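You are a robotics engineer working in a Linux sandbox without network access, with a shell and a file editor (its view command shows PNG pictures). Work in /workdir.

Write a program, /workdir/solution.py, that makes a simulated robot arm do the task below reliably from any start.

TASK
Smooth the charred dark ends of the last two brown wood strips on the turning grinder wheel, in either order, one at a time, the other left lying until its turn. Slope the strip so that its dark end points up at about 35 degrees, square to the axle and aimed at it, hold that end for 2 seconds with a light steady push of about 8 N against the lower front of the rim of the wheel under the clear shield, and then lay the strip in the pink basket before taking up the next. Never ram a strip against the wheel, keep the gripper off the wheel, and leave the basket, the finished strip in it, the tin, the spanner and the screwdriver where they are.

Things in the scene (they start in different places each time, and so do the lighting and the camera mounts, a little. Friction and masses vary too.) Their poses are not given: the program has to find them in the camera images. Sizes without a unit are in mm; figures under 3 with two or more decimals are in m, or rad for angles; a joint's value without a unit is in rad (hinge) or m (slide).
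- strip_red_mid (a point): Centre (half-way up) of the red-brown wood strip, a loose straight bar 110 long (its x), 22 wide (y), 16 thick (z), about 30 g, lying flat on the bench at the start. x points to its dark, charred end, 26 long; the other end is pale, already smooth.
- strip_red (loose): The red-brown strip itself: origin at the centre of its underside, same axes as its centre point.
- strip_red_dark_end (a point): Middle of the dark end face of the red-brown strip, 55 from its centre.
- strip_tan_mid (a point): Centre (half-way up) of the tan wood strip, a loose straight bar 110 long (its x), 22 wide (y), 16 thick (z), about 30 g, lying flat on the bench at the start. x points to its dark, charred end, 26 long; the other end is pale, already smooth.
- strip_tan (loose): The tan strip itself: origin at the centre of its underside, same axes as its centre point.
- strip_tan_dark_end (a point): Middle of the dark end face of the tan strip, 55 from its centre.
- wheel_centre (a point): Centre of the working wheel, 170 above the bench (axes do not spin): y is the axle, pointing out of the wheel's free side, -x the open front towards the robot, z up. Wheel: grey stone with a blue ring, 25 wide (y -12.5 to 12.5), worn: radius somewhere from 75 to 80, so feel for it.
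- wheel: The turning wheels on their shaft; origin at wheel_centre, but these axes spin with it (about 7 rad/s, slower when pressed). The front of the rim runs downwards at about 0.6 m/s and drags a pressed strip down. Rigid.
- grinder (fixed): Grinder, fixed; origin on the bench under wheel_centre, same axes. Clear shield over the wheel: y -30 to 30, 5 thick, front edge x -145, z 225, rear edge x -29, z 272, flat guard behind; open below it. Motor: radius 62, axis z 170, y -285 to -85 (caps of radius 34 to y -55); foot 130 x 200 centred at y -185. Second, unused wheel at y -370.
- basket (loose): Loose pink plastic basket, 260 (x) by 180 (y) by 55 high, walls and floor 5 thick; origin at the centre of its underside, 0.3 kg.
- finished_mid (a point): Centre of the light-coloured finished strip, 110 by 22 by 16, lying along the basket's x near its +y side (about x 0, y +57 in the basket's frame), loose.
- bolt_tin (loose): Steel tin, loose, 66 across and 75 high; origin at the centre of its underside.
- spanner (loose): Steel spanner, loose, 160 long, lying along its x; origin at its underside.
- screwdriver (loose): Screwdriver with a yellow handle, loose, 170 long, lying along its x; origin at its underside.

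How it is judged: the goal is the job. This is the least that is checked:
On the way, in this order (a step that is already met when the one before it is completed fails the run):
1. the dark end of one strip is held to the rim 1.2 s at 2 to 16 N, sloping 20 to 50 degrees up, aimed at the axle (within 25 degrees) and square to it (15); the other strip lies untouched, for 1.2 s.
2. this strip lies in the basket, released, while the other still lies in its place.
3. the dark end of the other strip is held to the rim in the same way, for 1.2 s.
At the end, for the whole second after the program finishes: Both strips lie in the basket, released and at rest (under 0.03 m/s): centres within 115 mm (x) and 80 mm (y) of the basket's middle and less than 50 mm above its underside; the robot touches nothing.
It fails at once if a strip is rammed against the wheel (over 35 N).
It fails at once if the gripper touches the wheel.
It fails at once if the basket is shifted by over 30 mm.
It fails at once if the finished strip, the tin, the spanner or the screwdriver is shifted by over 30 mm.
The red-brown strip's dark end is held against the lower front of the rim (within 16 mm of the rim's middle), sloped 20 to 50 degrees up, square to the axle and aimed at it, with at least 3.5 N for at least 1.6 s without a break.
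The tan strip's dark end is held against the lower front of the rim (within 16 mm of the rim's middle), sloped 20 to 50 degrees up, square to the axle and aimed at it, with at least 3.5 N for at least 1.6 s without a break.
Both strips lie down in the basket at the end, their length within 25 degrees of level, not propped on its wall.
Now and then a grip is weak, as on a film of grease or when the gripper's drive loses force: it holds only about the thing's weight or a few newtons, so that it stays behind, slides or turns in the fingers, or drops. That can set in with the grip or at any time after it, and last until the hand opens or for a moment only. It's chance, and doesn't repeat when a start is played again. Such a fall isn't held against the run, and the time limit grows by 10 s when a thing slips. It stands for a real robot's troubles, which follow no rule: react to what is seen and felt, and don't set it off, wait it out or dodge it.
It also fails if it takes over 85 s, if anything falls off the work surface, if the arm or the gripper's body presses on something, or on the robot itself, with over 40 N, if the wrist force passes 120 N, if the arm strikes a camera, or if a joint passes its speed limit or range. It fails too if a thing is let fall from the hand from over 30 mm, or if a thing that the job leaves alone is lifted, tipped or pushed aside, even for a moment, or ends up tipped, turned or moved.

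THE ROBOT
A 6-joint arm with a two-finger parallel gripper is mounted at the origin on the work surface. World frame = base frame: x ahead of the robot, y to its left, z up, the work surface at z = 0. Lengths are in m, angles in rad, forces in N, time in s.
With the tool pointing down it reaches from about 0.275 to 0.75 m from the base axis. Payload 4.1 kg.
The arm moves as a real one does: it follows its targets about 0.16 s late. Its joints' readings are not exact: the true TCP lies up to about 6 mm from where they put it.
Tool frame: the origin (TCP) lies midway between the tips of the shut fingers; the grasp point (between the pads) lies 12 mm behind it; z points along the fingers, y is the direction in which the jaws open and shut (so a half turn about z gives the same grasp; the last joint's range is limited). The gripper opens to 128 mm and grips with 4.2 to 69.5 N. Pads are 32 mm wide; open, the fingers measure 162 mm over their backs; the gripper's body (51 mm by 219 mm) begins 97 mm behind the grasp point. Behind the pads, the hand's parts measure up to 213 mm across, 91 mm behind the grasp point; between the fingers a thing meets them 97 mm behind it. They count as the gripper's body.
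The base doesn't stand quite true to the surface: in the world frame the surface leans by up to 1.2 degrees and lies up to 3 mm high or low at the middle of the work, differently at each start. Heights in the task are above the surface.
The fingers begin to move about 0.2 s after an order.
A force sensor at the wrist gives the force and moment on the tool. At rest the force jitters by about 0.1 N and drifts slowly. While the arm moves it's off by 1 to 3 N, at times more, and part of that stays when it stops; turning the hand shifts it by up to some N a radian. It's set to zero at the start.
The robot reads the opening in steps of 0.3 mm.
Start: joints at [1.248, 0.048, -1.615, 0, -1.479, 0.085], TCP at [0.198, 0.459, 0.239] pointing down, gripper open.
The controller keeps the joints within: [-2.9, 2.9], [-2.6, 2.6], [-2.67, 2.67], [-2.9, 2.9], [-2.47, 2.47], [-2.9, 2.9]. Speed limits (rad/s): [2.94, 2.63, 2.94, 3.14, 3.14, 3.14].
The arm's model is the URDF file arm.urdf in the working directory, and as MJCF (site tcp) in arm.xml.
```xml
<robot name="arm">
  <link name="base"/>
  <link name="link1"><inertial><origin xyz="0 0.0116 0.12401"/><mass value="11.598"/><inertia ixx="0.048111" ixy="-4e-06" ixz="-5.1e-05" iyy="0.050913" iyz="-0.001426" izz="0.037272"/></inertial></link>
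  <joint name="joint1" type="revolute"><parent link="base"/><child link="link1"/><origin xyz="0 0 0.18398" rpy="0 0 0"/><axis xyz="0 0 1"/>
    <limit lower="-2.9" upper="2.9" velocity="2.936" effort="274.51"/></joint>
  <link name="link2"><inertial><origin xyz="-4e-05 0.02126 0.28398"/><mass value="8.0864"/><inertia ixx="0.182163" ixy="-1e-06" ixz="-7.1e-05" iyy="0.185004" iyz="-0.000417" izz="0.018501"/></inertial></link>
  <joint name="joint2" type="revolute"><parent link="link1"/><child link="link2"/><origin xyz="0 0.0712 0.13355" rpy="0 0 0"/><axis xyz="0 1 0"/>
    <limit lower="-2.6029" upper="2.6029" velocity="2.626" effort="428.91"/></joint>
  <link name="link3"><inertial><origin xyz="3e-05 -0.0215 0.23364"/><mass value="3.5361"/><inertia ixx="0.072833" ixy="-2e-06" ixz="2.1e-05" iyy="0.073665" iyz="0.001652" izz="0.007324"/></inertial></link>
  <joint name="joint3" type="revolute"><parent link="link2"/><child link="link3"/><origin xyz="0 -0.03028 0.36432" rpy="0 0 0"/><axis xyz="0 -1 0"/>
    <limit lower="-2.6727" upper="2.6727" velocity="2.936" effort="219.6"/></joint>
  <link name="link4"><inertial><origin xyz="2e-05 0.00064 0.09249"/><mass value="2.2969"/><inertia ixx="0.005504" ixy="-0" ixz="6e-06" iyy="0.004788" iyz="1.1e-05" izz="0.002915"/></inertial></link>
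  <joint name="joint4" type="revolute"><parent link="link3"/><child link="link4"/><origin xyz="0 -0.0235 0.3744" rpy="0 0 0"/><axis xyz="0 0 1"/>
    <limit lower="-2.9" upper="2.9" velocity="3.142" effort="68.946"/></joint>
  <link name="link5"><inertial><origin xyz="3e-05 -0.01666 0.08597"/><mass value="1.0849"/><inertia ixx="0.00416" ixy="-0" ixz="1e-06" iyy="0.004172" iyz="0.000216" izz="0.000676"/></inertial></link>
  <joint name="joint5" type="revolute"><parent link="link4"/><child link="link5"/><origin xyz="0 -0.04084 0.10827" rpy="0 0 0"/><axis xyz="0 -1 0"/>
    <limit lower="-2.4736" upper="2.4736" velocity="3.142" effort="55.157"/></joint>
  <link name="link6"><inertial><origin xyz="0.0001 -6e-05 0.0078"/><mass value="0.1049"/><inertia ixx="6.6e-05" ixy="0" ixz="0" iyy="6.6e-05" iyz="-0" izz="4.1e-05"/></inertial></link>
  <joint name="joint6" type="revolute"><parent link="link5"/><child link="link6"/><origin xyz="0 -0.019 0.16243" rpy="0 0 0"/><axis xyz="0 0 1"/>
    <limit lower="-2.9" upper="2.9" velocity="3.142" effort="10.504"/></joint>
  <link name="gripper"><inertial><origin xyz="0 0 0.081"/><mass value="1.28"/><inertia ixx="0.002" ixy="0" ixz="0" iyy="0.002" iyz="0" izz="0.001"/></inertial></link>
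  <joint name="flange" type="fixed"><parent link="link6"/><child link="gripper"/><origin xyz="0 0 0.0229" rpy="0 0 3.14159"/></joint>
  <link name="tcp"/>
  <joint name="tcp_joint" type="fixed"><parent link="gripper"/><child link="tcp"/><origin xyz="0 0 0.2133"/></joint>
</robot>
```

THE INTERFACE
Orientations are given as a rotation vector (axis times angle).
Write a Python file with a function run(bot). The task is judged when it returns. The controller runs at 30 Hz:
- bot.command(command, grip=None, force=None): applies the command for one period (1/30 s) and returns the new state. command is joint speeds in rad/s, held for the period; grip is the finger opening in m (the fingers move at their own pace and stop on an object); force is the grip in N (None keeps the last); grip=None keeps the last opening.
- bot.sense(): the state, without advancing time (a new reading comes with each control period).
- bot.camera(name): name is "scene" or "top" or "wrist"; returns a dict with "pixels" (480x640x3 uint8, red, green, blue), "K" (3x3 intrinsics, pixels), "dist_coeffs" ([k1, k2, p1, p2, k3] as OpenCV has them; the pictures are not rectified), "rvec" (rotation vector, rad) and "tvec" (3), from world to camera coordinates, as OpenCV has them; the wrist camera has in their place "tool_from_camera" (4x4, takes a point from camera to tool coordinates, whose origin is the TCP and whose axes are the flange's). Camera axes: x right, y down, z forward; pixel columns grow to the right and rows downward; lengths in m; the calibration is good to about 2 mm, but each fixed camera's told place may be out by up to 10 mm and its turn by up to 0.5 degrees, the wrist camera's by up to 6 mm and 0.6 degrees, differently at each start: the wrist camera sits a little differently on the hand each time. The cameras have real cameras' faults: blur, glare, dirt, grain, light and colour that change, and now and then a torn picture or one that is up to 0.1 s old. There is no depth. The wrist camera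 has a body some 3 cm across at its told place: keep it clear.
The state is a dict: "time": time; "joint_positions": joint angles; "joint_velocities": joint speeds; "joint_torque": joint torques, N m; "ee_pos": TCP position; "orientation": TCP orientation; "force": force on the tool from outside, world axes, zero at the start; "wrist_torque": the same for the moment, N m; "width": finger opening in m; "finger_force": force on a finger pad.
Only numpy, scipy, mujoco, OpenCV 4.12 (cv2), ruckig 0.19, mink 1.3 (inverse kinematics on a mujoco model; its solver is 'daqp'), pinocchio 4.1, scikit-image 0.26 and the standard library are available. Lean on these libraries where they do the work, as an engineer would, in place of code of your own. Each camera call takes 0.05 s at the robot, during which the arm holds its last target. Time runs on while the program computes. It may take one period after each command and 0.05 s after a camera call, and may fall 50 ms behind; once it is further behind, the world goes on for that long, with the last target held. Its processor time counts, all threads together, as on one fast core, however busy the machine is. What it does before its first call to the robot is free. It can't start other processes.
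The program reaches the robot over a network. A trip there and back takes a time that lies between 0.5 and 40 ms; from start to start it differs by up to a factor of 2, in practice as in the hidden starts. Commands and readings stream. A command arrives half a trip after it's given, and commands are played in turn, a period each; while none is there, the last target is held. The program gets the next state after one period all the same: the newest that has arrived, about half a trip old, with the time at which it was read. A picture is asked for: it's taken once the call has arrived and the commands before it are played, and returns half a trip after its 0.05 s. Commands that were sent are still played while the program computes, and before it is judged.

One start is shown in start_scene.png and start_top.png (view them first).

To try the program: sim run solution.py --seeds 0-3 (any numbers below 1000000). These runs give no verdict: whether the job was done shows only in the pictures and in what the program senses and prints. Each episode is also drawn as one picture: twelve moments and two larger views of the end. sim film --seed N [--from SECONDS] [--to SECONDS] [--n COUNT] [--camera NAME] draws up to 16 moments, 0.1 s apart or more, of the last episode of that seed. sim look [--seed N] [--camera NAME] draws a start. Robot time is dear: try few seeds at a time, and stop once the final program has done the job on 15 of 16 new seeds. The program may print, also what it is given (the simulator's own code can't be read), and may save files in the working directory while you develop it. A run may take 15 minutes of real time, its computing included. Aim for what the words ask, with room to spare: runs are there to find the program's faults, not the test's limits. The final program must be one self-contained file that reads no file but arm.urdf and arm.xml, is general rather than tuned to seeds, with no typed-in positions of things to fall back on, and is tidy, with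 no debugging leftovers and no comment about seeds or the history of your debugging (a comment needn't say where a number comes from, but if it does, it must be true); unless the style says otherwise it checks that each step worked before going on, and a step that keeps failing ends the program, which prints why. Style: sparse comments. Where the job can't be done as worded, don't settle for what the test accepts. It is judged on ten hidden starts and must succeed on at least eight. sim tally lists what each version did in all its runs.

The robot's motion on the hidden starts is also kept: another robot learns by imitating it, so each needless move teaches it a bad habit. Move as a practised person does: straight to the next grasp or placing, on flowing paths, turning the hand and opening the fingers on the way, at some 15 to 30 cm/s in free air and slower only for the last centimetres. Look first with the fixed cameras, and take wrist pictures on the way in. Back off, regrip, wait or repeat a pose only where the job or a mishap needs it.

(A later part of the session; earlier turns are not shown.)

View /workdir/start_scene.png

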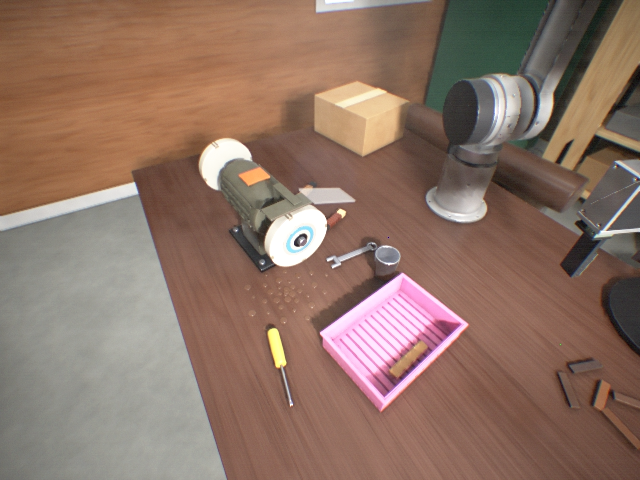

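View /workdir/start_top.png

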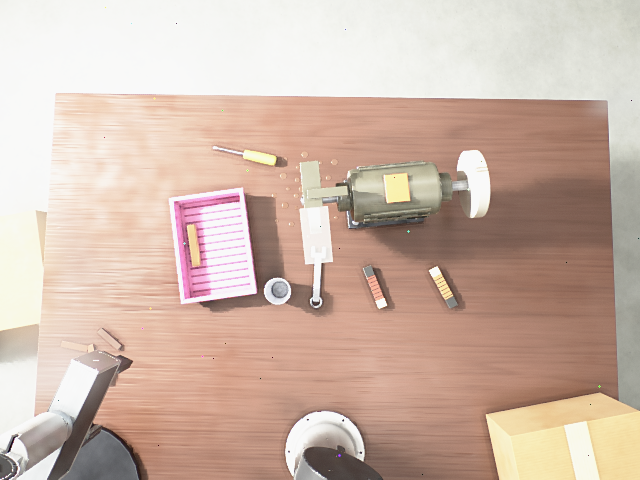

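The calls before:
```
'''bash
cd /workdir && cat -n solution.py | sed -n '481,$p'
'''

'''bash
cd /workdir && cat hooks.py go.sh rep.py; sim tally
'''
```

```text
   481	            for k in np.argsort(lengths):
   482	                if slacks[k] > -concession:
   483	                    tight = next((i for i in order if self.clearance(paths[k, i]) < need[k, i]), None)
   484	                    if tight is None:
   485	                        return options[k]
   486	                    order.insert(0, order.pop(order.index(tight)))
   487	        raise Failure("no clear path for the hand")
   488	
   489	
   490	# ---------------------------------------------------------------- the arm
   491	
   492	class Arm:
   493	    MAX_SPEEDS = 0.85 * np.array([2.94, 2.63, 2.94, 3.14, 3.14, 3.14])
   494	    PICTURE_AGE = 0.04
   495	
   496	    def __init__(self, bot):
   497	        model = mujoco.MjModel.from_xml_path("arm.xml")
   498	        self.ik, self.fk = mink.Configuration(model), mink.Configuration(model)
   499	        self.task = mink.FrameTask("tcp", "site", position_cost=1.0, orientation_cost=0.2)
   500	        self.limits = [mink.ConfigurationLimit(model, min_distance_from_limits=0.025)]
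   501	        self.bot, self.state = bot, bot.sense()
   502	        self.target = np.array(self.state["joint_positions"])
   503	        self.pose, self.speed = turnable(pose_of(self.hand_frame(self.target)), unwind=True), 0.0
   504	        self.grip, self.grip_force = None, GRIP_FORCE
   505	        self.forces = [self.state["force"]]
   506	        self.camera_in_hand = self.palm_row = None
   507	
   508	    def hand_frame(self, q):
   509	        self.fk.update(q)
   510	        return self.fk.get_transform_frame_to_world("tcp", "site").as_matrix() @ DOWN
   511	
   512	    def step(self, pose):
   513	        self.task.set_target(mink.SE3.from_matrix(frame(pose) @ DOWN))
   514	        self.ik.update(self.target)
   515	        for _ in range(2):
   516	            self.ik.integrate_inplace(mink.solve_ik(self.ik, [self.task], 1, "daqp", 1e-7, limits=self.limits), 1)
   517	        speeds = (self.ik.q - self.target) / DT
   518	        speeds /= max(1, np.abs(speeds / self.MAX_SPEEDS).max())
   519	        self.state = self.bot.command(speeds, self.grip, self.grip_force)
   520	        self.target, self.pose = self.target + speeds * DT, pose
   521	        self.forces.append(self.state["force"])
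   522	
   523	    def wait(self, seconds, until=lambda: False):
   524	        self.speed = 0.0
   525	        for _ in range(round(seconds / DT)):
   526	            if until():
   527	                return True
   528	            self.step(self.pose)
   529	        return until()
   530	
   531	    def follow(self, points, speed, end_speed=0.0, stop=lambda: False):
   532	        """Run along a Bezier curve; brakes and returns False once stop() holds."""
   533	        poses, along = curve(points, 120)
   534	        timing, wish, now = ruckig.Ruckig(1, DT), ruckig.InputParameter(1), ruckig.OutputParameter(1)
   535	        wish.current_velocity = [min(self.speed, np.sqrt(0.4 * along[-1]))]
   536	        wish.target_position, wish.target_velocity = [along[-1]], [min(end_speed, np.sqrt(0.4 * along[-1]))]
   537	        wish.max_velocity, wish.max_acceleration, wish.max_jerk = [speed], [0.8], [6.0]
   538	        stopped, result = False, ruckig.Result.Working
   539	        while result == ruckig.Result.Working:
   540	            if not stopped and stop():
   541	                stopped = True
   542	                wish.control_interface, wish.target_velocity = ruckig.ControlInterface.Velocity, [0.0]
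   543	            result = timing.update(wish, now)
   544	            now.pass_to_input(wish)
   545	            before = self.target
   546	            self.step(np.array([np.interp(now.new_position[0], along, column) for column in poses.T]))
   547	            # Ease off where the wrist joints have to swing fast.
   548	            swing = np.abs(self.target - before).max() / DT
   549	            wish.max_velocity = [min(speed, max(SLOW, now.new_velocity[0] * 1.9 / (swing + 1e-6)))]
   550	        self.speed = wish.target_velocity[0]
   551	        return not stopped
   552	
   553	    def glide(self, goal, axis, speed, end_speed=0.0, stop=lambda: False):
   554	        """Go on along the axis to the goal, taking up any sideways correction on the way."""
   555	        run = np.r_[axis * (axis @ (goal - self.pose)[:3]), 0, 0]
   556	        return self.follow([self.pose, self.pose + run / 5, goal - 0.7 * run, goal - 0.4 * run, goal], speed, end_speed, stop)
   557	
   558	    def force(self):
   559	        return np.mean(self.forces[-2:], axis=0)
   560	
   561	    def free_force(self, skip=0):
   562	        """The sensor's offset, from the last moments in free air, less the newest `skip` readings."""
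   563	        return np.median(self.forces[-10 - skip:][:10], axis=0)
   564	
   565	    def calibrate_camera(self):
   566	        """Find how the wrist camera sits on the hand from its picture of the open fingers."""
   567	        sigma = (0.003, 0.003, 0.003, 0.005, 0.005, 0.005)
   568	        fingers = finger_edges(self.state["width"])
   569	        for _ in range(5):
   570	            shot = self.bot.camera("wrist")
   571	            told = np.array(shot["tool_from_camera"])
   572	            centred = frame(-told[:3, 3])
   573	            view = View(shot, centred @ told)
   574	            model = np.concatenate([fingers, PALM_EDGE]) - [told[:3, 3], (0, 0, 0)]
   575	            error, _ = fit_edges(view, model[:len(fingers)], np.zeros(6), sigma, 22, (5, 3))
   576	            error, hits = fit_edges(view, model, error, sigma, reaches=(8, 4, 3, 2))
   577	            if hits > 0.75 and np.abs(error[:3]).max() < 0.011:
   578	                self.camera_in_hand = DOWN @ np.linalg.inv(frame(error) @ centred) @ view.pose
   579	                self.palm_row = view.project(apply(frame(error), model[len(fingers):, 0]))[:, 1].min()
   580	                return
   581	        raise Failure("the wrist camera does not show the fingers")
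   582	
   583	    def look(self):
   584	        """A wrist picture, placed in the world."""
   585	        shot = self.bot.camera("wrist")
   586	        self.state = self.bot.sense()
   587	        hand = self.hand_frame(self.state["joint_positions"] - self.PICTURE_AGE * self.state["joint_velocities"])
   588	        return View(shot, hand @ self.camera_in_hand, self.palm_row - 25)
   589	
   590	    def look_fixed(self, name, count=1):
   591	        shots = [self.bot.camera(name) for _ in range(count)]
   592	        return View({**shots[0], "pixels": sum(s["pixels"].astype(np.float32) for s in shots) / count})
   593	
   594	
   595	# ---------------------------------------------------------------- the job
   596	
   597	class Job:
   598	    def __init__(self, bot):
   599	        self.obstacles = Obstacles()
   600	        self.arm = Arm(bot)
   601	        self.start = self.arm.pose
   602	        self.grinder = self.basket = self.tin = self.top_error = self.felt_gap = None
   603	        self.waiting, self.laid = [], []
   604	        self.bench = 0.0
   605	        self.held = None        # a Strip, with its pose in the hand's frame
   606	        self.leave = 0 * UP     # the way out of the hand's present place
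   607	        self.smoothed = False
   608	
   609	    def run(self):
   610	        self.arm.calibrate_camera()
   611	        self.survey()
   612	        for number, slot in enumerate(SLOTS, 1):
   613	            self.do_strip(self.waiting.pop(0), slot)
   614	            print(f"strip {number} is smoothed and lies in the basket")
   615	        if self.arm.pose[2] < self.bench + HOVER:
   616	            self.arm.follow([self.arm.pose, self.arm.pose + 0.09 * UP], FAST)
   617	
   618	    def do_strip(self, strip, slot):
   619	        original, self.smoothed = strip, False
   620	        for _ in range(6):
   621	            try:
   622	                strip = self.attempt(strip, slot, original)
   623	            except Lost as trouble:
   624	                print(f"{trouble}: looking for the strip")
   625	                strip = None
   626	            if strip is None:
   627	                strip = self.find_again()
   628	                strip.dropped = distance(strip.pose, original.pose) > 0.045
   629	            if self.smoothed and self.lies_in_basket(strip):
   630	                self.laid.append(strip)
   631	                return
   632	        raise Failure("the strip keeps getting away")
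   633	
   634	    def attempt(self, strip, slot, original):
   635	        """One grip's worth of work. Returns the strip as it was laid down, or None if that has yet to be seen."""
   636	        try:
   637	            self.pick(strip)
   638	            if not self.smoothed:
   639	                self.smooth()
   640	            return self.lay_in_basket(slot)
   641	        except Slipped as trouble:
   642	            print(f"{trouble}: putting the strip down")
   643	            self.held.askew = True
   644	            if self.smoothed:
   645	                return self.lay_in_basket((0.6 * slot[0], slot[1]))
   646	            return self.put_back(original.pose)
   647	
   648	    # -- finding things
   649	
   650	    def survey(self):
   651	        for count in (3, 6, 9):
   652	            top = self.arm.look_fixed("top", count)
   653	            self.grinder = find_thing(top, GRINDER_FROM_ABOVE, range(-50, 51, 2))
   654	            self.basket = find_thing(top, BASKET_RIM, np.arange(-90, 90, 2.5))
   655	            if self.grinder is None or self.basket is None:
   656	                continue
   657	            self.waiting = [s for s in find_strips(top) if not self.over_basket(s.pose, 0.03)][:2]
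   658	            if len(self.waiting) == 2:
   659	                break
   660	        else:
   661	            raise Failure("the top camera does not show the grinder, the basket and two strips")
   662	        self.tin = find_thing(top, TIN_RIM, [0])
   663	        self.waiting.sort(key=lambda strip: distance(strip.pose, self.grinder))
   664	        views = top, self.arm.look_fixed("scene")
   665	        self.basket = max((self.basket, self.basket + (0, 0, 0, np.pi, 0)),
   666	                          key=lambda basket: sum(yellowness(view, basket) for view in views))
   667	
   668	    def align_survey(self, error):
   669	        """Move all that the top camera found by its error at the first strip."""
   670	        self.top_error = error * (1, 1, 1, 0, 0)
   671	        self.bench = error[2]
   672	        for pose in (self.grinder, self.basket, self.tin, *(strip.pose for strip in self.waiting)):
   673	            if pose is not None:
   674	                pose += self.top_error
   675	
   676	    def over_basket(self, pose, extra=0.0):
   677	        x, y, _ = apply(np.linalg.inv(frame(self.basket)), pose[:3])
   678	        return abs(x) < BASKET_L / 2 + extra and abs(y) < BASKET_W / 2 + extra
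   679	
   680	    def lies_in_basket(self, strip):
   681	        ends = [shifted(strip.pose, x) for x in (-STRIP_L / 2, STRIP_L / 2)]
   682	        return all(self.over_basket(end) and end[2] < self.basket[2] + 0.04 for end in ends)
   683	
   684	    def see_lying(self, strip):
   685	        """The strip's pose and match from the wrist camera. A picture may be stale or torn, so two must agree."""
   686	        seen = []
   687	        for _ in range(6):
   688	            pose, match = fit_strip_close(self.arm.look(), strip)
   689	            if match > FAINT_MATCH:
   690	                if any(np.abs(pose - other)[:3].max() < 0.003 for other in seen):
   691	                    return pose, match
   692	                seen.append(pose)
   693	        raise Lost("the strip is not under the hand")
   694	
   695	    def still_sits(self, view):
   696	        """Whether the strip shows in the fingers as it was grasped. A turned one looks nearer or farther."""
   697	        view = copy(view)
   698	        view.pose = self.arm.camera_in_hand
   699	        pose, match = match_bands(view, self.held)
   700	        x, _, z = apply(np.linalg.inv(frame(self.held.pose)), pose[:3])
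   701	        return match > FAINT_MATCH and abs(x) < 0.005 and abs(z) < 0.007
   702	
   703	    def find_again(self):
   704	        """Look for the strip: from where the hand is, and then with the arm out of the way."""
   705	        arm, self.held = self.arm, None
   706	        arm.grip, arm.grip_force = STRIP_W + 0.014, GRIP_FORCE
   707	        if arm.pose[2] < self.bench + HOVER:
   708	            arm.follow([arm.pose, np.r_[arm.pose[:2], self.bench + HOVER + 0.005, arm.pose[3:]]], SLOW)
   709	        arm.wait(0.4)
   710	        near = [(c - 0.2, c + 0.2) for c in arm.pose[:2]]
   711	        strip = self.stray_in(arm.look(), near, 0.6) or self.stray_in(self.look_down(3), REACH, 0.65)
   712	        if strip is None:
   713	            self.travel(self.start, 0 * UP)
   714	            arm.wait(0.2)
   715	            strip = self.stray_in(self.look_down(6), REACH, 0.4) or self.stray_in(arm.look_fixed("scene", 3), REACH, 0.5)
   716	        if strip is None:
   717	            raise Failure("the strip is nowhere to be seen")
   718	        return strip
   719	
   720	    def look_down(self, count):
   721	        view = self.arm.look_fixed("top", count)
   722	        if self.top_error is not None:
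   723	            view.pose[:3, 3] += self.top_error[:3]
   724	        return view
   725	
   726	    def stray_in(self, view, area, least):
   727	        """The clearest strip in the picture that is not accounted for, or None."""
   728	        view.pose[2, 3] -= self.bench
   729	        for strip in find_strips(view, area, (STRIP_W, STRIP_T)):
   730	            strip.pose += self.bench * UP
   731	            known = any(distance(strip.pose, other.pose) < 0.018 for other in self.waiting + self.laid)
   732	            if not known and strip.score > (0.6 if self.over_basket(strip.pose, 0.02) else least):
   733	                return strip
   734	        return None
   735	
   736	    # -- moving
   737	
   738	    def arrange(self):
   739	        other = self.waiting[0].pose if self.waiting else None
   740	        self.obstacles.arrange((self.grinder, self.basket, self.tin, other), self.held is not None,
   741	                               self.held is not None and self.held.askew)
   742	
   743	    def is_empty(self):
   744	        return self.held is not None and self.arm.state["width"] < self.held.width - 0.006
   745	
   746	    def is_weak(self):
   747	        held = self.held
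   748	        return held is not None and not held.askew and self.arm.state["finger_force"] < 0.6 * GRIP_FORCE
   749	
   750	    def grip_fails(self):
   751	        return self.is_empty() or self.is_weak()
   752	
   753	    def feel_grip(self):
   754	        if self.is_empty():
   755	            raise Lost("the hand is empty")
   756	        if self.is_weak():
   757	            raise Slipped("the grip is weak")
   758	
   759	    def check_grip(self):
   760	        """A wrist picture that shows the strip in its place between the fingers."""
   761	        for _ in range(3):
   762	            self.feel_grip()
   763	            view = self.arm.look()
   764	            if self.held.askew or self.still_sits(view):
   765	                return view
   766	        raise Slipped("the strip has moved in the fingers")
   767	
   768	    def travel(self, goal, arrive, end_speed=0.0, opening=None):
   769	        """Move round the obstacles, setting the fingers once they are clear of where they were."""
   770	        arm, start, askew = self.arm, self.arm.pose, self.held is not None and self.held.askew
   771	        self.arrange()
   772	
   773	        def watch():
   774	            if opening and np.linalg.norm((arm.pose - start)[:3]) > 0.06:
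   775	                arm.grip = opening
   776	            return self.grip_fails()
   777	
   778	        while True:
   779	            route = self.obstacles.route(arm.pose, self.leave, goal, arrive, self.bench + (0.09 if askew else 0.06))
   780	            arrived = arm.follow(route, 0.18 if askew else FAST, end_speed, watch)
   781	            self.leave = 0.01 * UP
   782	            if arrived:
   783	                return
   784	            self.check_grip()
   785	
   786	    def hand_for(self, strip_pose):
   787	        """The hand's pose that brings the held strip to a pose."""
   788	        return turnable(pose_of(frame(strip_pose) @ np.linalg.inv(frame(self.held.pose))), unwind=True)
   789	
   790	    # -- picking up
   791	
   792	    def grasp_pose(self, strip, offset, turn, lean, skew):
   793	        pose, gap = strip.pose.copy(), TIP_GAP
   794	        if strip.dropped:
   795	            # It may be propped on something, or lie against the spanner, which fingertips this high pass over.
   796	            flat = (self.basket[2] + BASKET_WALL if self.over_basket(pose) else self.bench) + strip.height / 2
   797	            pose[2], gap = np.clip(pose[2], flat - 0.003, flat + 0.004), 0.008
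   798	        rise = gap + 0.016 * abs(np.sin(lean)) - strip.height / 2
   799	        return pose_of(frame(pose) @ frame((-offset, 0, rise, turn + skew, lean)))
   800	
   801	    def choose_grasp(self, strip):
   802	        """The plainest (offset, turn, lean, skew) that leaves room for the hand, and that room."""
   803	        plain = [(offset, 0, 0, skew) for skew in (0, 0.2, -0.2) for offset in (GRIP_OFFSET, 0.002, 0.019, 0.028)]
   804	        awkward = [(offset, turn, np.radians(lean), 0) for lean in (0, 15, -15, 28, -28, 40, -40)
   805	                   for offset in (0, 0.02, -0.02, 0.038, -0.038) for turn in (0, np.pi)]
   806	        rooms = {}
   807	        for options, enough in ((plain[:4], 0.014), (plain, 0.008), (awkward, 0.01), (plain + awkward, 0.003)):
   808	            for grasp in options:
   809	                if grasp not in rooms:
   810	                    wanted = self.grasp_pose(strip, *grasp)
   811	                    pose = turnable(wanted, unwind=True)
   812	                    way_in = [shifted(pose, z=z) for z in np.linspace(0, HOVER, 6)]
   813	                    misfit = abs(wrap(pose[3] - wanted[3]) + grasp[3])
   814	                    possible = heading(way_in)[1].min() > MIN_STRETCH and misfit < 0.3
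   815	                    rooms[grasp] = min(map(self.obstacles.clearance, way_in)) if possible else -1
   816	                if rooms[grasp] >= enough:
   817	                    return grasp, rooms[grasp]
   818	        raise Failure("there is no room for the hand at the strip")
   819	
   820	    def pick(self, strip):
   821	        arm = self.arm
   822	        opening = strip.width + 0.022 if strip.dropped else OPENING
   823	        self.arrange()
   824	        grasp, room = self.choose_grasp(strip)
   825	        planned = turnable(self.grasp_pose(strip, *grasp), unwind=True)
   826	        axis = frame(planned)[:3, 2]
   827	
   828	        def goal(height=0.0):
   829	            # Where the last joint cannot turn far enough, the closing pads square the strip up.
   830	            pose = self.grasp_pose(strip, *grasp)
   831	            pose[3] = planned[3] + wrap(pose[3] - planned[3])
   832	            return turnable(pose + np.r_[axis * height, 0, 0])
   833	
   834	        if np.abs((arm.pose - goal(HOVER)) / (0.03, 0.03, 0.02, 0.2, 0.1)).max() > 1:
   835	            # Until the wrist camera has confirmed the survey, keep the full margin from the grinder.
   836	            shy = (MARGIN - room) * frame(self.grinder)[:3, 0] * (self.top_error is None)
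   837	            self.travel(goal(HOVER) - np.r_[shy, 0, 0], np.r_[axis * 0.04, 0, 0], 0.03, opening)
   838	        arm.grip, self.leave = opening, np.r_[axis * 0.08, 0, 0]
   839	        surveyed = strip.pose
   840	        strip.pose, match = self.see_lying(strip)
   841	        free = arm.free_force()
   842	        if match < CLEAR_MATCH and not strip.dropped:
   843	            # Too faint a picture to give the height: feel for the bench.
   844	            arm.glide(goal(0.005), axis, 0.08, CREEP)
   845	            free = arm.free_force()
   846	            if not arm.follow([arm.pose, goal(-0.014)], 0.004, stop=lambda: (arm.force() - free) @ axis > 2):
   847	                strip.pose[2] = arm.pose[2] + 0.001 + strip.height / 2
   848	            arm.glide(goal(), axis, 0.08)
   849	        elif not arm.glide(goal(), axis, SLOW, stop=lambda: (arm.force() - free) @ axis > 8):
   850	            arm.glide(shifted(arm.pose, z=0.005), axis, 0.05)
   851	        if self.top_error is None:
   852	            self.align_survey(strip.pose - surveyed)
   853	        arm.grip, arm.grip_force = 0.0, GRIP_FORCE
   854	        arm.wait(0.7, lambda: arm.state["finger_force"] > 0.6 * GRIP_FORCE)
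   855	        width = min((STRIP_W, STRIP_T), key=lambda w: abs(w - arm.state["width"]))
   856	        if abs(width - arm.state["width"]) > 0.004:
   857	            raise Lost("the fingers did not close on the strip")
   858	        x, _, z, _, pitch = pose_of(np.linalg.inv(frame(arm.pose)) @ frame(strip.pose))
   859	        self.held = Strip(np.array([x, 0, z, grasp[1], pitch]), width, strip.dropped)
   860	        self.feel_grip()
   861	
   862	    # -- grinding
   863	
   864	    def at_wheel(self, gap):
   865	        """The hand's pose with the strip aimed at the axle, its dark end `gap` short of the rim."""
   866	        aim = frame(self.grinder) @ frame((0, 0, AXLE_Z, 0, SLOPE))
   867	        return self.hand_for(pose_of(aim @ frame((-WHEEL_R - gap - STRIP_L / 2, 0, 0))))
   868	
   869	    def choose_stand_off(self, wanted):
   870	        """The gap from which to look at the wheel: as wanted, unless the tin or the elbow forbids."""
   871	        self.arrange()
   872	        for gap in np.arange(wanted, 0.02, -0.004):
   873	            pose = self.at_wheel(gap)
   874	            if self.obstacles.clearance(pose) > 0.014 and heading(pose)[1] > MIN_STRETCH:
   875	                return gap
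   876	        return 0.02
   877	
   878	    def smooth(self):
   879	        arm, (x, _, _, turn, pitch) = self.arm, self.held.pose
   880	        if turn or abs(pitch) > 0.1 or not -0.003 < x < 0.033 or self.held.dropped:
   881	            raise Slipped("this grip does not suit the wheel")
   882	        stand_off = self.choose_stand_off(STAND_OFF + GRIP_OFFSET - x)
   883	        outwards = np.r_[frame(self.grinder)[:3, :3] @ (-0.04, 0, 0.01), 0, -0.1]
   884	        self.travel(self.at_wheel(stand_off), outwards, 0.04)
   885	        self.leave = outwards
   886	        offset = rim_offset(self.check_grip(), self.grinder)
   887	        if offset is not None:
   888	            self.grinder = shifted(self.grinder, y=offset)
   889	        axis = frame(self.at_wheel(0) + self.held.pose * (0, 0, 0, 0, 1))[:3, 0]
   890	        try:
   891	            steady = self.press(axis)
   892	        finally:
   893	            arm.glide(self.at_wheel(0.02), axis, SLOW, 0.08)
   894	        if not steady:
   895	            arm.glide(self.at_wheel(stand_off), axis, SLOW)
   896	            self.check_grip()
   897	        self.smoothed = True
   898	
   899	    def press(self, axis):
   900	        """Feel for the rim and hold the push; returns False if the strip may have moved in the fingers."""
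   901	        arm, free = self.arm, self.arm.free_force()
   902	        expected = 0.0 if self.felt_gap is None else self.felt_gap
   903	        gap = 0.010 if self.felt_gap is None else max(expected, 0) + 0.006
   904	
   905	        def push():
   906	            return (free - arm.force()) @ axis
   907	
   908	        if arm.glide(self.at_wheel(gap), axis, 0.07, CREEP, lambda: push() > 6 or self.grip_fails()):
   909	            free = arm.free_force()
   910	        else:
   911	            gap = (self.at_wheel(0) - arm.pose)[:3] @ axis
   912	        arm.speed, touch, touching_for, held_for, steady = 0.0, gap, 0.0, 0.0, True
   913	        while held_for < PRESS_TIME:
   914	            self.feel_grip()
   915	            if push() < 1.5 and steady and not held_for:
   916	                gap, touch, touching_for = gap - CREEP * DT, gap, 0.0
   917	                free = arm.free_force(skip=5)
   918	            else:
   919	                touching_for += DT
   920	                # The arm is late, so the force goes on rising for a while before any correction is due.
   921	                if touching_for > 0.2:
   922	                    gap -= max(0.00025 * (PUSH - push()), -0.01) * DT
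   923	            if 0.75 * PUSH < push() < 1.5 * PUSH:
   924	                held_for += DT
   925	            elif held_for:
   926	                held_for, steady = 0.0, False
   927	            if gap < max(expected - 0.013, touch - 0.003) or touching_for > 3 * PRESS_TIME:
   928	                raise Slipped("the strip gives way at the rim")
   929	            arm.step(self.at_wheel(gap))
   930	        self.felt_gap = touch
   931	        return steady and gap > max(expected - 0.006, touch - 0.0015)
   932	
   933	    # -- putting down
   934	
   935	    def level_hand_for(self, place):
   936	        """The hand's pose, near upright, that lays the held strip along a place on a surface."""
   937	        lean = np.clip(self.held.pose[4], -0.1, 0.1)
   938	        hands = [self.hand_for(place + (0, 0, self.held.height / 2, turn, self.held.pose[4] - lean))
   939	                 for turn in (0, np.pi)]
   940	        return min(hands, key=lambda hand: abs(hand[3] - heading(hand)[0]))
   941	
   942	    def carry_over(self, place):
   943	        self.travel(self.level_hand_for(place) + 0.085 * UP, (0.08 if self.held.askew else 0.04) * UP, 0.04)
   944	
   945	    def lay_in_basket(self, slot):
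   946	        self.carry_over(shifted(self.basket, *slot, BASKET_WALL))
   947	        view = self.check_grip()
   948	        if not self.laid:
   949	            pose, hits = max((fit_edges(view, BASKET_LIP, self.basket + z * UP, (0.006, 0.006, 0.006, 0.01, 0),
   950	                                        24, (8, 5, 3, 2), PINK) for z in (0, 0.008, -0.008)), key=lambda fit: fit[1])
   951	            if hits > 0.5:
   952	                self.basket = pose
   953	        return self.put_down(shifted(self.basket, *slot, BASKET_WALL))
   954	
   955	    def put_back(self, home):
   956	        """Lay the strip where it first lay, clear of the grinder."""
   957	        place = np.r_[home[:2], self.bench, home[3], 0]
   958	        ahead = apply(np.linalg.inv(frame(self.grinder)), place[:3])[0]
   959	        place[:3] -= max(0, ahead + 0.185) * frame(self.grinder)[:3, 0]
   960	        if distance(self.arm.pose, place) > 0.04 or abs(self.arm.pose[3] - self.level_hand_for(place)[3]) > 0.5:
   961	            self.carry_over(place)
   962	        return self.put_down(place)
   963	
   964	    def put_down(self, place):
   965	        """Lower the strip on to the surface and let go. In a soft grip it yields as it lands, and turns level.
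   966	
   967	        Returns the strip if it is then seen lying between the fingers.
   968	        """
   969	        arm, held, free = self.arm, self.held, self.arm.free_force()
   970	        goal, speed, soften_at = self.level_hand_for(place) + 0.001 * UP, SLOW, 0.025
   971	        seated = not (held.askew or held.dropped or abs(held.pose[4]) > 0.1)
   972	        if not seated:
   973	            goal[2], speed, soften_at = place[2] + TIP_GAP + 0.002, 0.06, 0.05
   974	
   975	        def watch():
   976	            load = arm.force()[2] - free[2]
   977	            if arm.pose[2] < goal[2] + soften_at or load > 5:
   978	                arm.grip_force = SOFT_GRIP
   979	            return self.is_empty() or load > 18
   980	
   981	        arm.glide(goal, -UP[:3], speed, stop=watch)
   982	        laid = Strip(pose_of(frame(arm.pose) @ frame(held.pose)) * (1, 1, 1, 1, 0), held.width)
   983	        arm.grip, self.held, self.leave = held.width + 0.014, None, 0.1 * UP
   984	        if not arm.wait(1.0, lambda: arm.state["width"] > held.width + 0.005):
   985	            raise Failure("the fingers do not open")
   986	        for _ in range(2 * seated):
   987	            pose, match = fit_strip_close(arm.look(), laid)
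   988	            if match > FAINT_MATCH and distance(pose, laid.pose) < 0.01:
   989	                return Strip(pose, held.width)
   990	        return None
   991	
   992	
   993	def run(bot):
   994	    job = Job(bot)
   995	    try:
   996	        job.run()
   997	    except Failure as reason:
   998	        print(f"stopped: {reason}")
   999	    job.arm.wait(0.2)
```

```text

import pickle as _pk, time as _tm, sys as _sys, traceback as _tb, os as _os
np.set_printoptions(linewidth=200,suppress=True,precision=4)
_L={'log':[],'pics':[],'ev':[]}; _J=[None]
def _t(): return _J[0].arm.state['time'] if _J[0] else 0
def _say(*a):
    _L['ev'].append('%5.2f '%_t()+' '.join(str(x) for x in a))
_fe=fit_edges
def fit_edges(view,model,pose,sigma,*a,**k):
    p,h=_fe(view,model,pose,sigma,*a,**k); n=_sys._getframe(1).f_code.co_name
    if n not in('fit_strip','fit_strip_close','fit_strip_close','_fc','find_thing','calibrate_camera'):
        _say('   fit',n,'d',((p-pose)*1e3).round(1),'p',p.round(4),'hits %.2f'%h)
        if hasattr(view,'uv'): view.uv.append(view.project(apply(frame(p),model[:,0])))
    return p,h
_mb=match_bands
def match_bands(view,strip):
    p,h=_mb(view,strip); n=_sys._getframe(1).f_code.co_name
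    if n=='still_sits':_show(n,view,strip,p,h)
    return p,h
def _show(n,view,strip,p,h):
    _say('   bands',n,'d',((p-strip.pose)*1e3).round(1)[:4],'p',p.round(4)[:4],'match %.2f'%h)
    view.uv.append(view.project(apply(frame(p),np.concatenate(strip_edges(strip.width))[:,0])))
_fc=fit_strip_close
def fit_strip_close(view,strip):
    p,h=_fc(view,strip);_show(_sys._getframe(1).f_code.co_name,view,strip,p,h);return p,h
_ro=rim_offset
def rim_offset(v,g):
    o=_ro(v,g);_say('   rim',o and round(o*1e3,1));return o
_vi=View.__init__
def _vinit(s,shot,*a,**k):
    _vi(s,shot,*a,**k); s.uv=[]
    if len(_L['pics'])<42: _L['pics'].append((_t(),dict(shot,pixels=shot['pixels'].astype(np.uint8)),s.uv,s.pose.copy()))
View.__init__=_vinit
_st=Arm.step
def _step(s,p):
    _st(s,p); _L['log'].append(dict(s.state,p=p.copy(),q=s.target.copy(),ph=_ph[-1]))
Arm.step=_step
_ph=['']
def _wrap(n):
    f=getattr(Job,n)
    def g(s,*a,**k):
        _J[0]=s; _ph.append(n)
        if n!='choose_grasp': _say(n)
        try:
            r=f(s,*a,**k)
            if n=='choose_grasp':_say(n,r)
            if n=='find_again':_say('found',r)
            if n=='press': _say('pressed',r,'felt',round(s.felt_gap*1e3,1))
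            if n=='put_down' and r:_say('floor err mm',round(1e3*(r.pose[2]-r.height/2-a[0][2]),1))
            return r
        except Exception as e: _say('EXC',n,repr(e)); raise
        finally:_ph.pop()
    setattr(Job,n,g)
for _n in 'survey pick choose_grasp smooth press lay_in_basket put_back put_down find_again'.split(): _wrap(_n)
_run=run
def run(bot):
    try:_run(bot)
    except Exception: print(_tb.format_exc())
    finally: _pk.dump(_L,open('/workdir/data/last.pkl','wb'))
cat solution.py hooks.py > dev.py
V=$1; shift
for s in "$@"; do sim run dev.py --seeds $s | grep -v '^1 run'; mv data/last.pkl data/r$s.pkl; python rep.py $s $V; done
import pickle,sys,cv2,numpy as np
np.set_printoptions(linewidth=200,suppress=True,precision=1)
seed=sys.argv[1];L=pickle.load(open(f'data/r{seed}.pkl','rb'));log=L['log']
if '-v' in sys.argv: print('\n'.join(L['ev']))
if '-s' in sys.argv:
    import re
    for e in L['ev']:
        if 'EXC' in e or 'found' in e: print(e)
    g=lambda k,rx:[re.search(rx,e).group(1) for e in L['ev'] if k in e]
    print('  lying',g('see_lying','match (.*)'),'sits',g('still_sits','match (.*)'),[' '.join(x.split()[0:3:2]) for x in g('still_sits',r'd \[(.*?)\]')],'rim',g('    rim','rim (.*)'),'felt',g('pressed','pressed (.*)'),'basket',g('fit <gen','hits (.*)'),'floor',g('floor','mm (.*)'),g('choose','grasp (.*)'))
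import itertools
for ph,g in itertools.groupby(log,lambda l:l['ph']):
    g=list(g);F=np.array([l['force'] for l in g]);F-=F[0]
    if ph in('press','put_down','pick'):
        print(' ',ph,'t %.1f-%.1f'%(g[0]['time'],g[-1]['time']),'maxF %.1f'%np.linalg.norm(F,axis=1).max(),end=';')
        if ph=='press':
            p=g[-1]['p'];u=np.array([np.cos(p[3])*.819,np.sin(p[3])*.819,.574]);f=-F@u;i=np.argmax(f>2.5)
            print(' contact at +%.1fs'%(g[i]['time']-g[0]['time']),'f',f[i::7],'q3 %.3f'%min(l['q'][2] for l in g))
print()
w=[round(l['time'],1) for l in log if l['ph'] in('smooth','press','lay_in_basket') and l['finger_force']<45];print('  weak',w[:1],w[-1:],len(w)) if w else 0
q=np.array([l['q'] for l in log]);v=abs(np.diff(q,axis=0))*30;print('  cmd speed max',v.max(0),[round(log[i]['time'],1) for i in v.argmax(0)],'q3min %.3f q5max %.2f'%(q[:,2].min(),q[:,4].max()))
ims=[]
for t,sh,uvs,pose in L['pics']:
    im=sh['pixels'][...,::-1].astype(np.uint8).copy()
    for uv in uvs:
        for q in np.clip(uv,-1e4,1e4):cv2.circle(im,tuple(q.round().astype(int)),1,(0,255,0),-1)
    ims.append(cv2.resize(cv2.putText(im,'%.1f'%t,(5,470),0,1,(0,255,255),2),None,fx=.6,fy=.6,interpolation=cv2.INTER_AREA))
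while len(ims)%5:ims.append(ims[0]*0)
cv2.imwrite(f'data/v{seed}.png',np.vstack([np.hstack(ims[i:i+5]) for i in range(0,len(ims),5)]))
version 1, cap.py: 2 runs, on seeds 0-1; peak wrist force 0 N, highest fall 0 mm, largest shift of a thing to be left alone 0 mm
version 2, cap.py: 16 runs, on seeds 0-15; peak wrist force 0 N, highest fall 0 mm, largest shift of a thing to be left alone 0 mm
version 3, ex.py: 1 runs, on seeds 10; peak wrist force 34 N, highest fall 0 mm, largest shift of a thing to be left alone 0 mm
version 4, dev.py: 1 runs, on seeds 10; peak wrist force 1 N, highest fall 0 mm, largest shift of a thing to be left alone 0 mm
version 5, dev.py: 1 runs, on seeds 10; peak wrist force 25 N, highest fall 0 mm, largest shift of a thing to be left alone 0 mm
version 6, dev.py: 4 runs, on seeds 0,2,9,11; peak wrist force 10 N, highest fall 5 mm, largest shift of a thing to be left alone 0 mm
version 7, dev.py: 4 runs, on seeds 0-1,6,12; peak wrist force 14 N, highest fall 0 mm, largest shift of a thing to be left alone 0 mm
version 8, dev.py: 6 runs, on seeds 20-25; peak wrist force 13 N, highest fall 0 mm, largest shift of a thing to be left alone 0 mm
The program as it stands hasn't run.
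```

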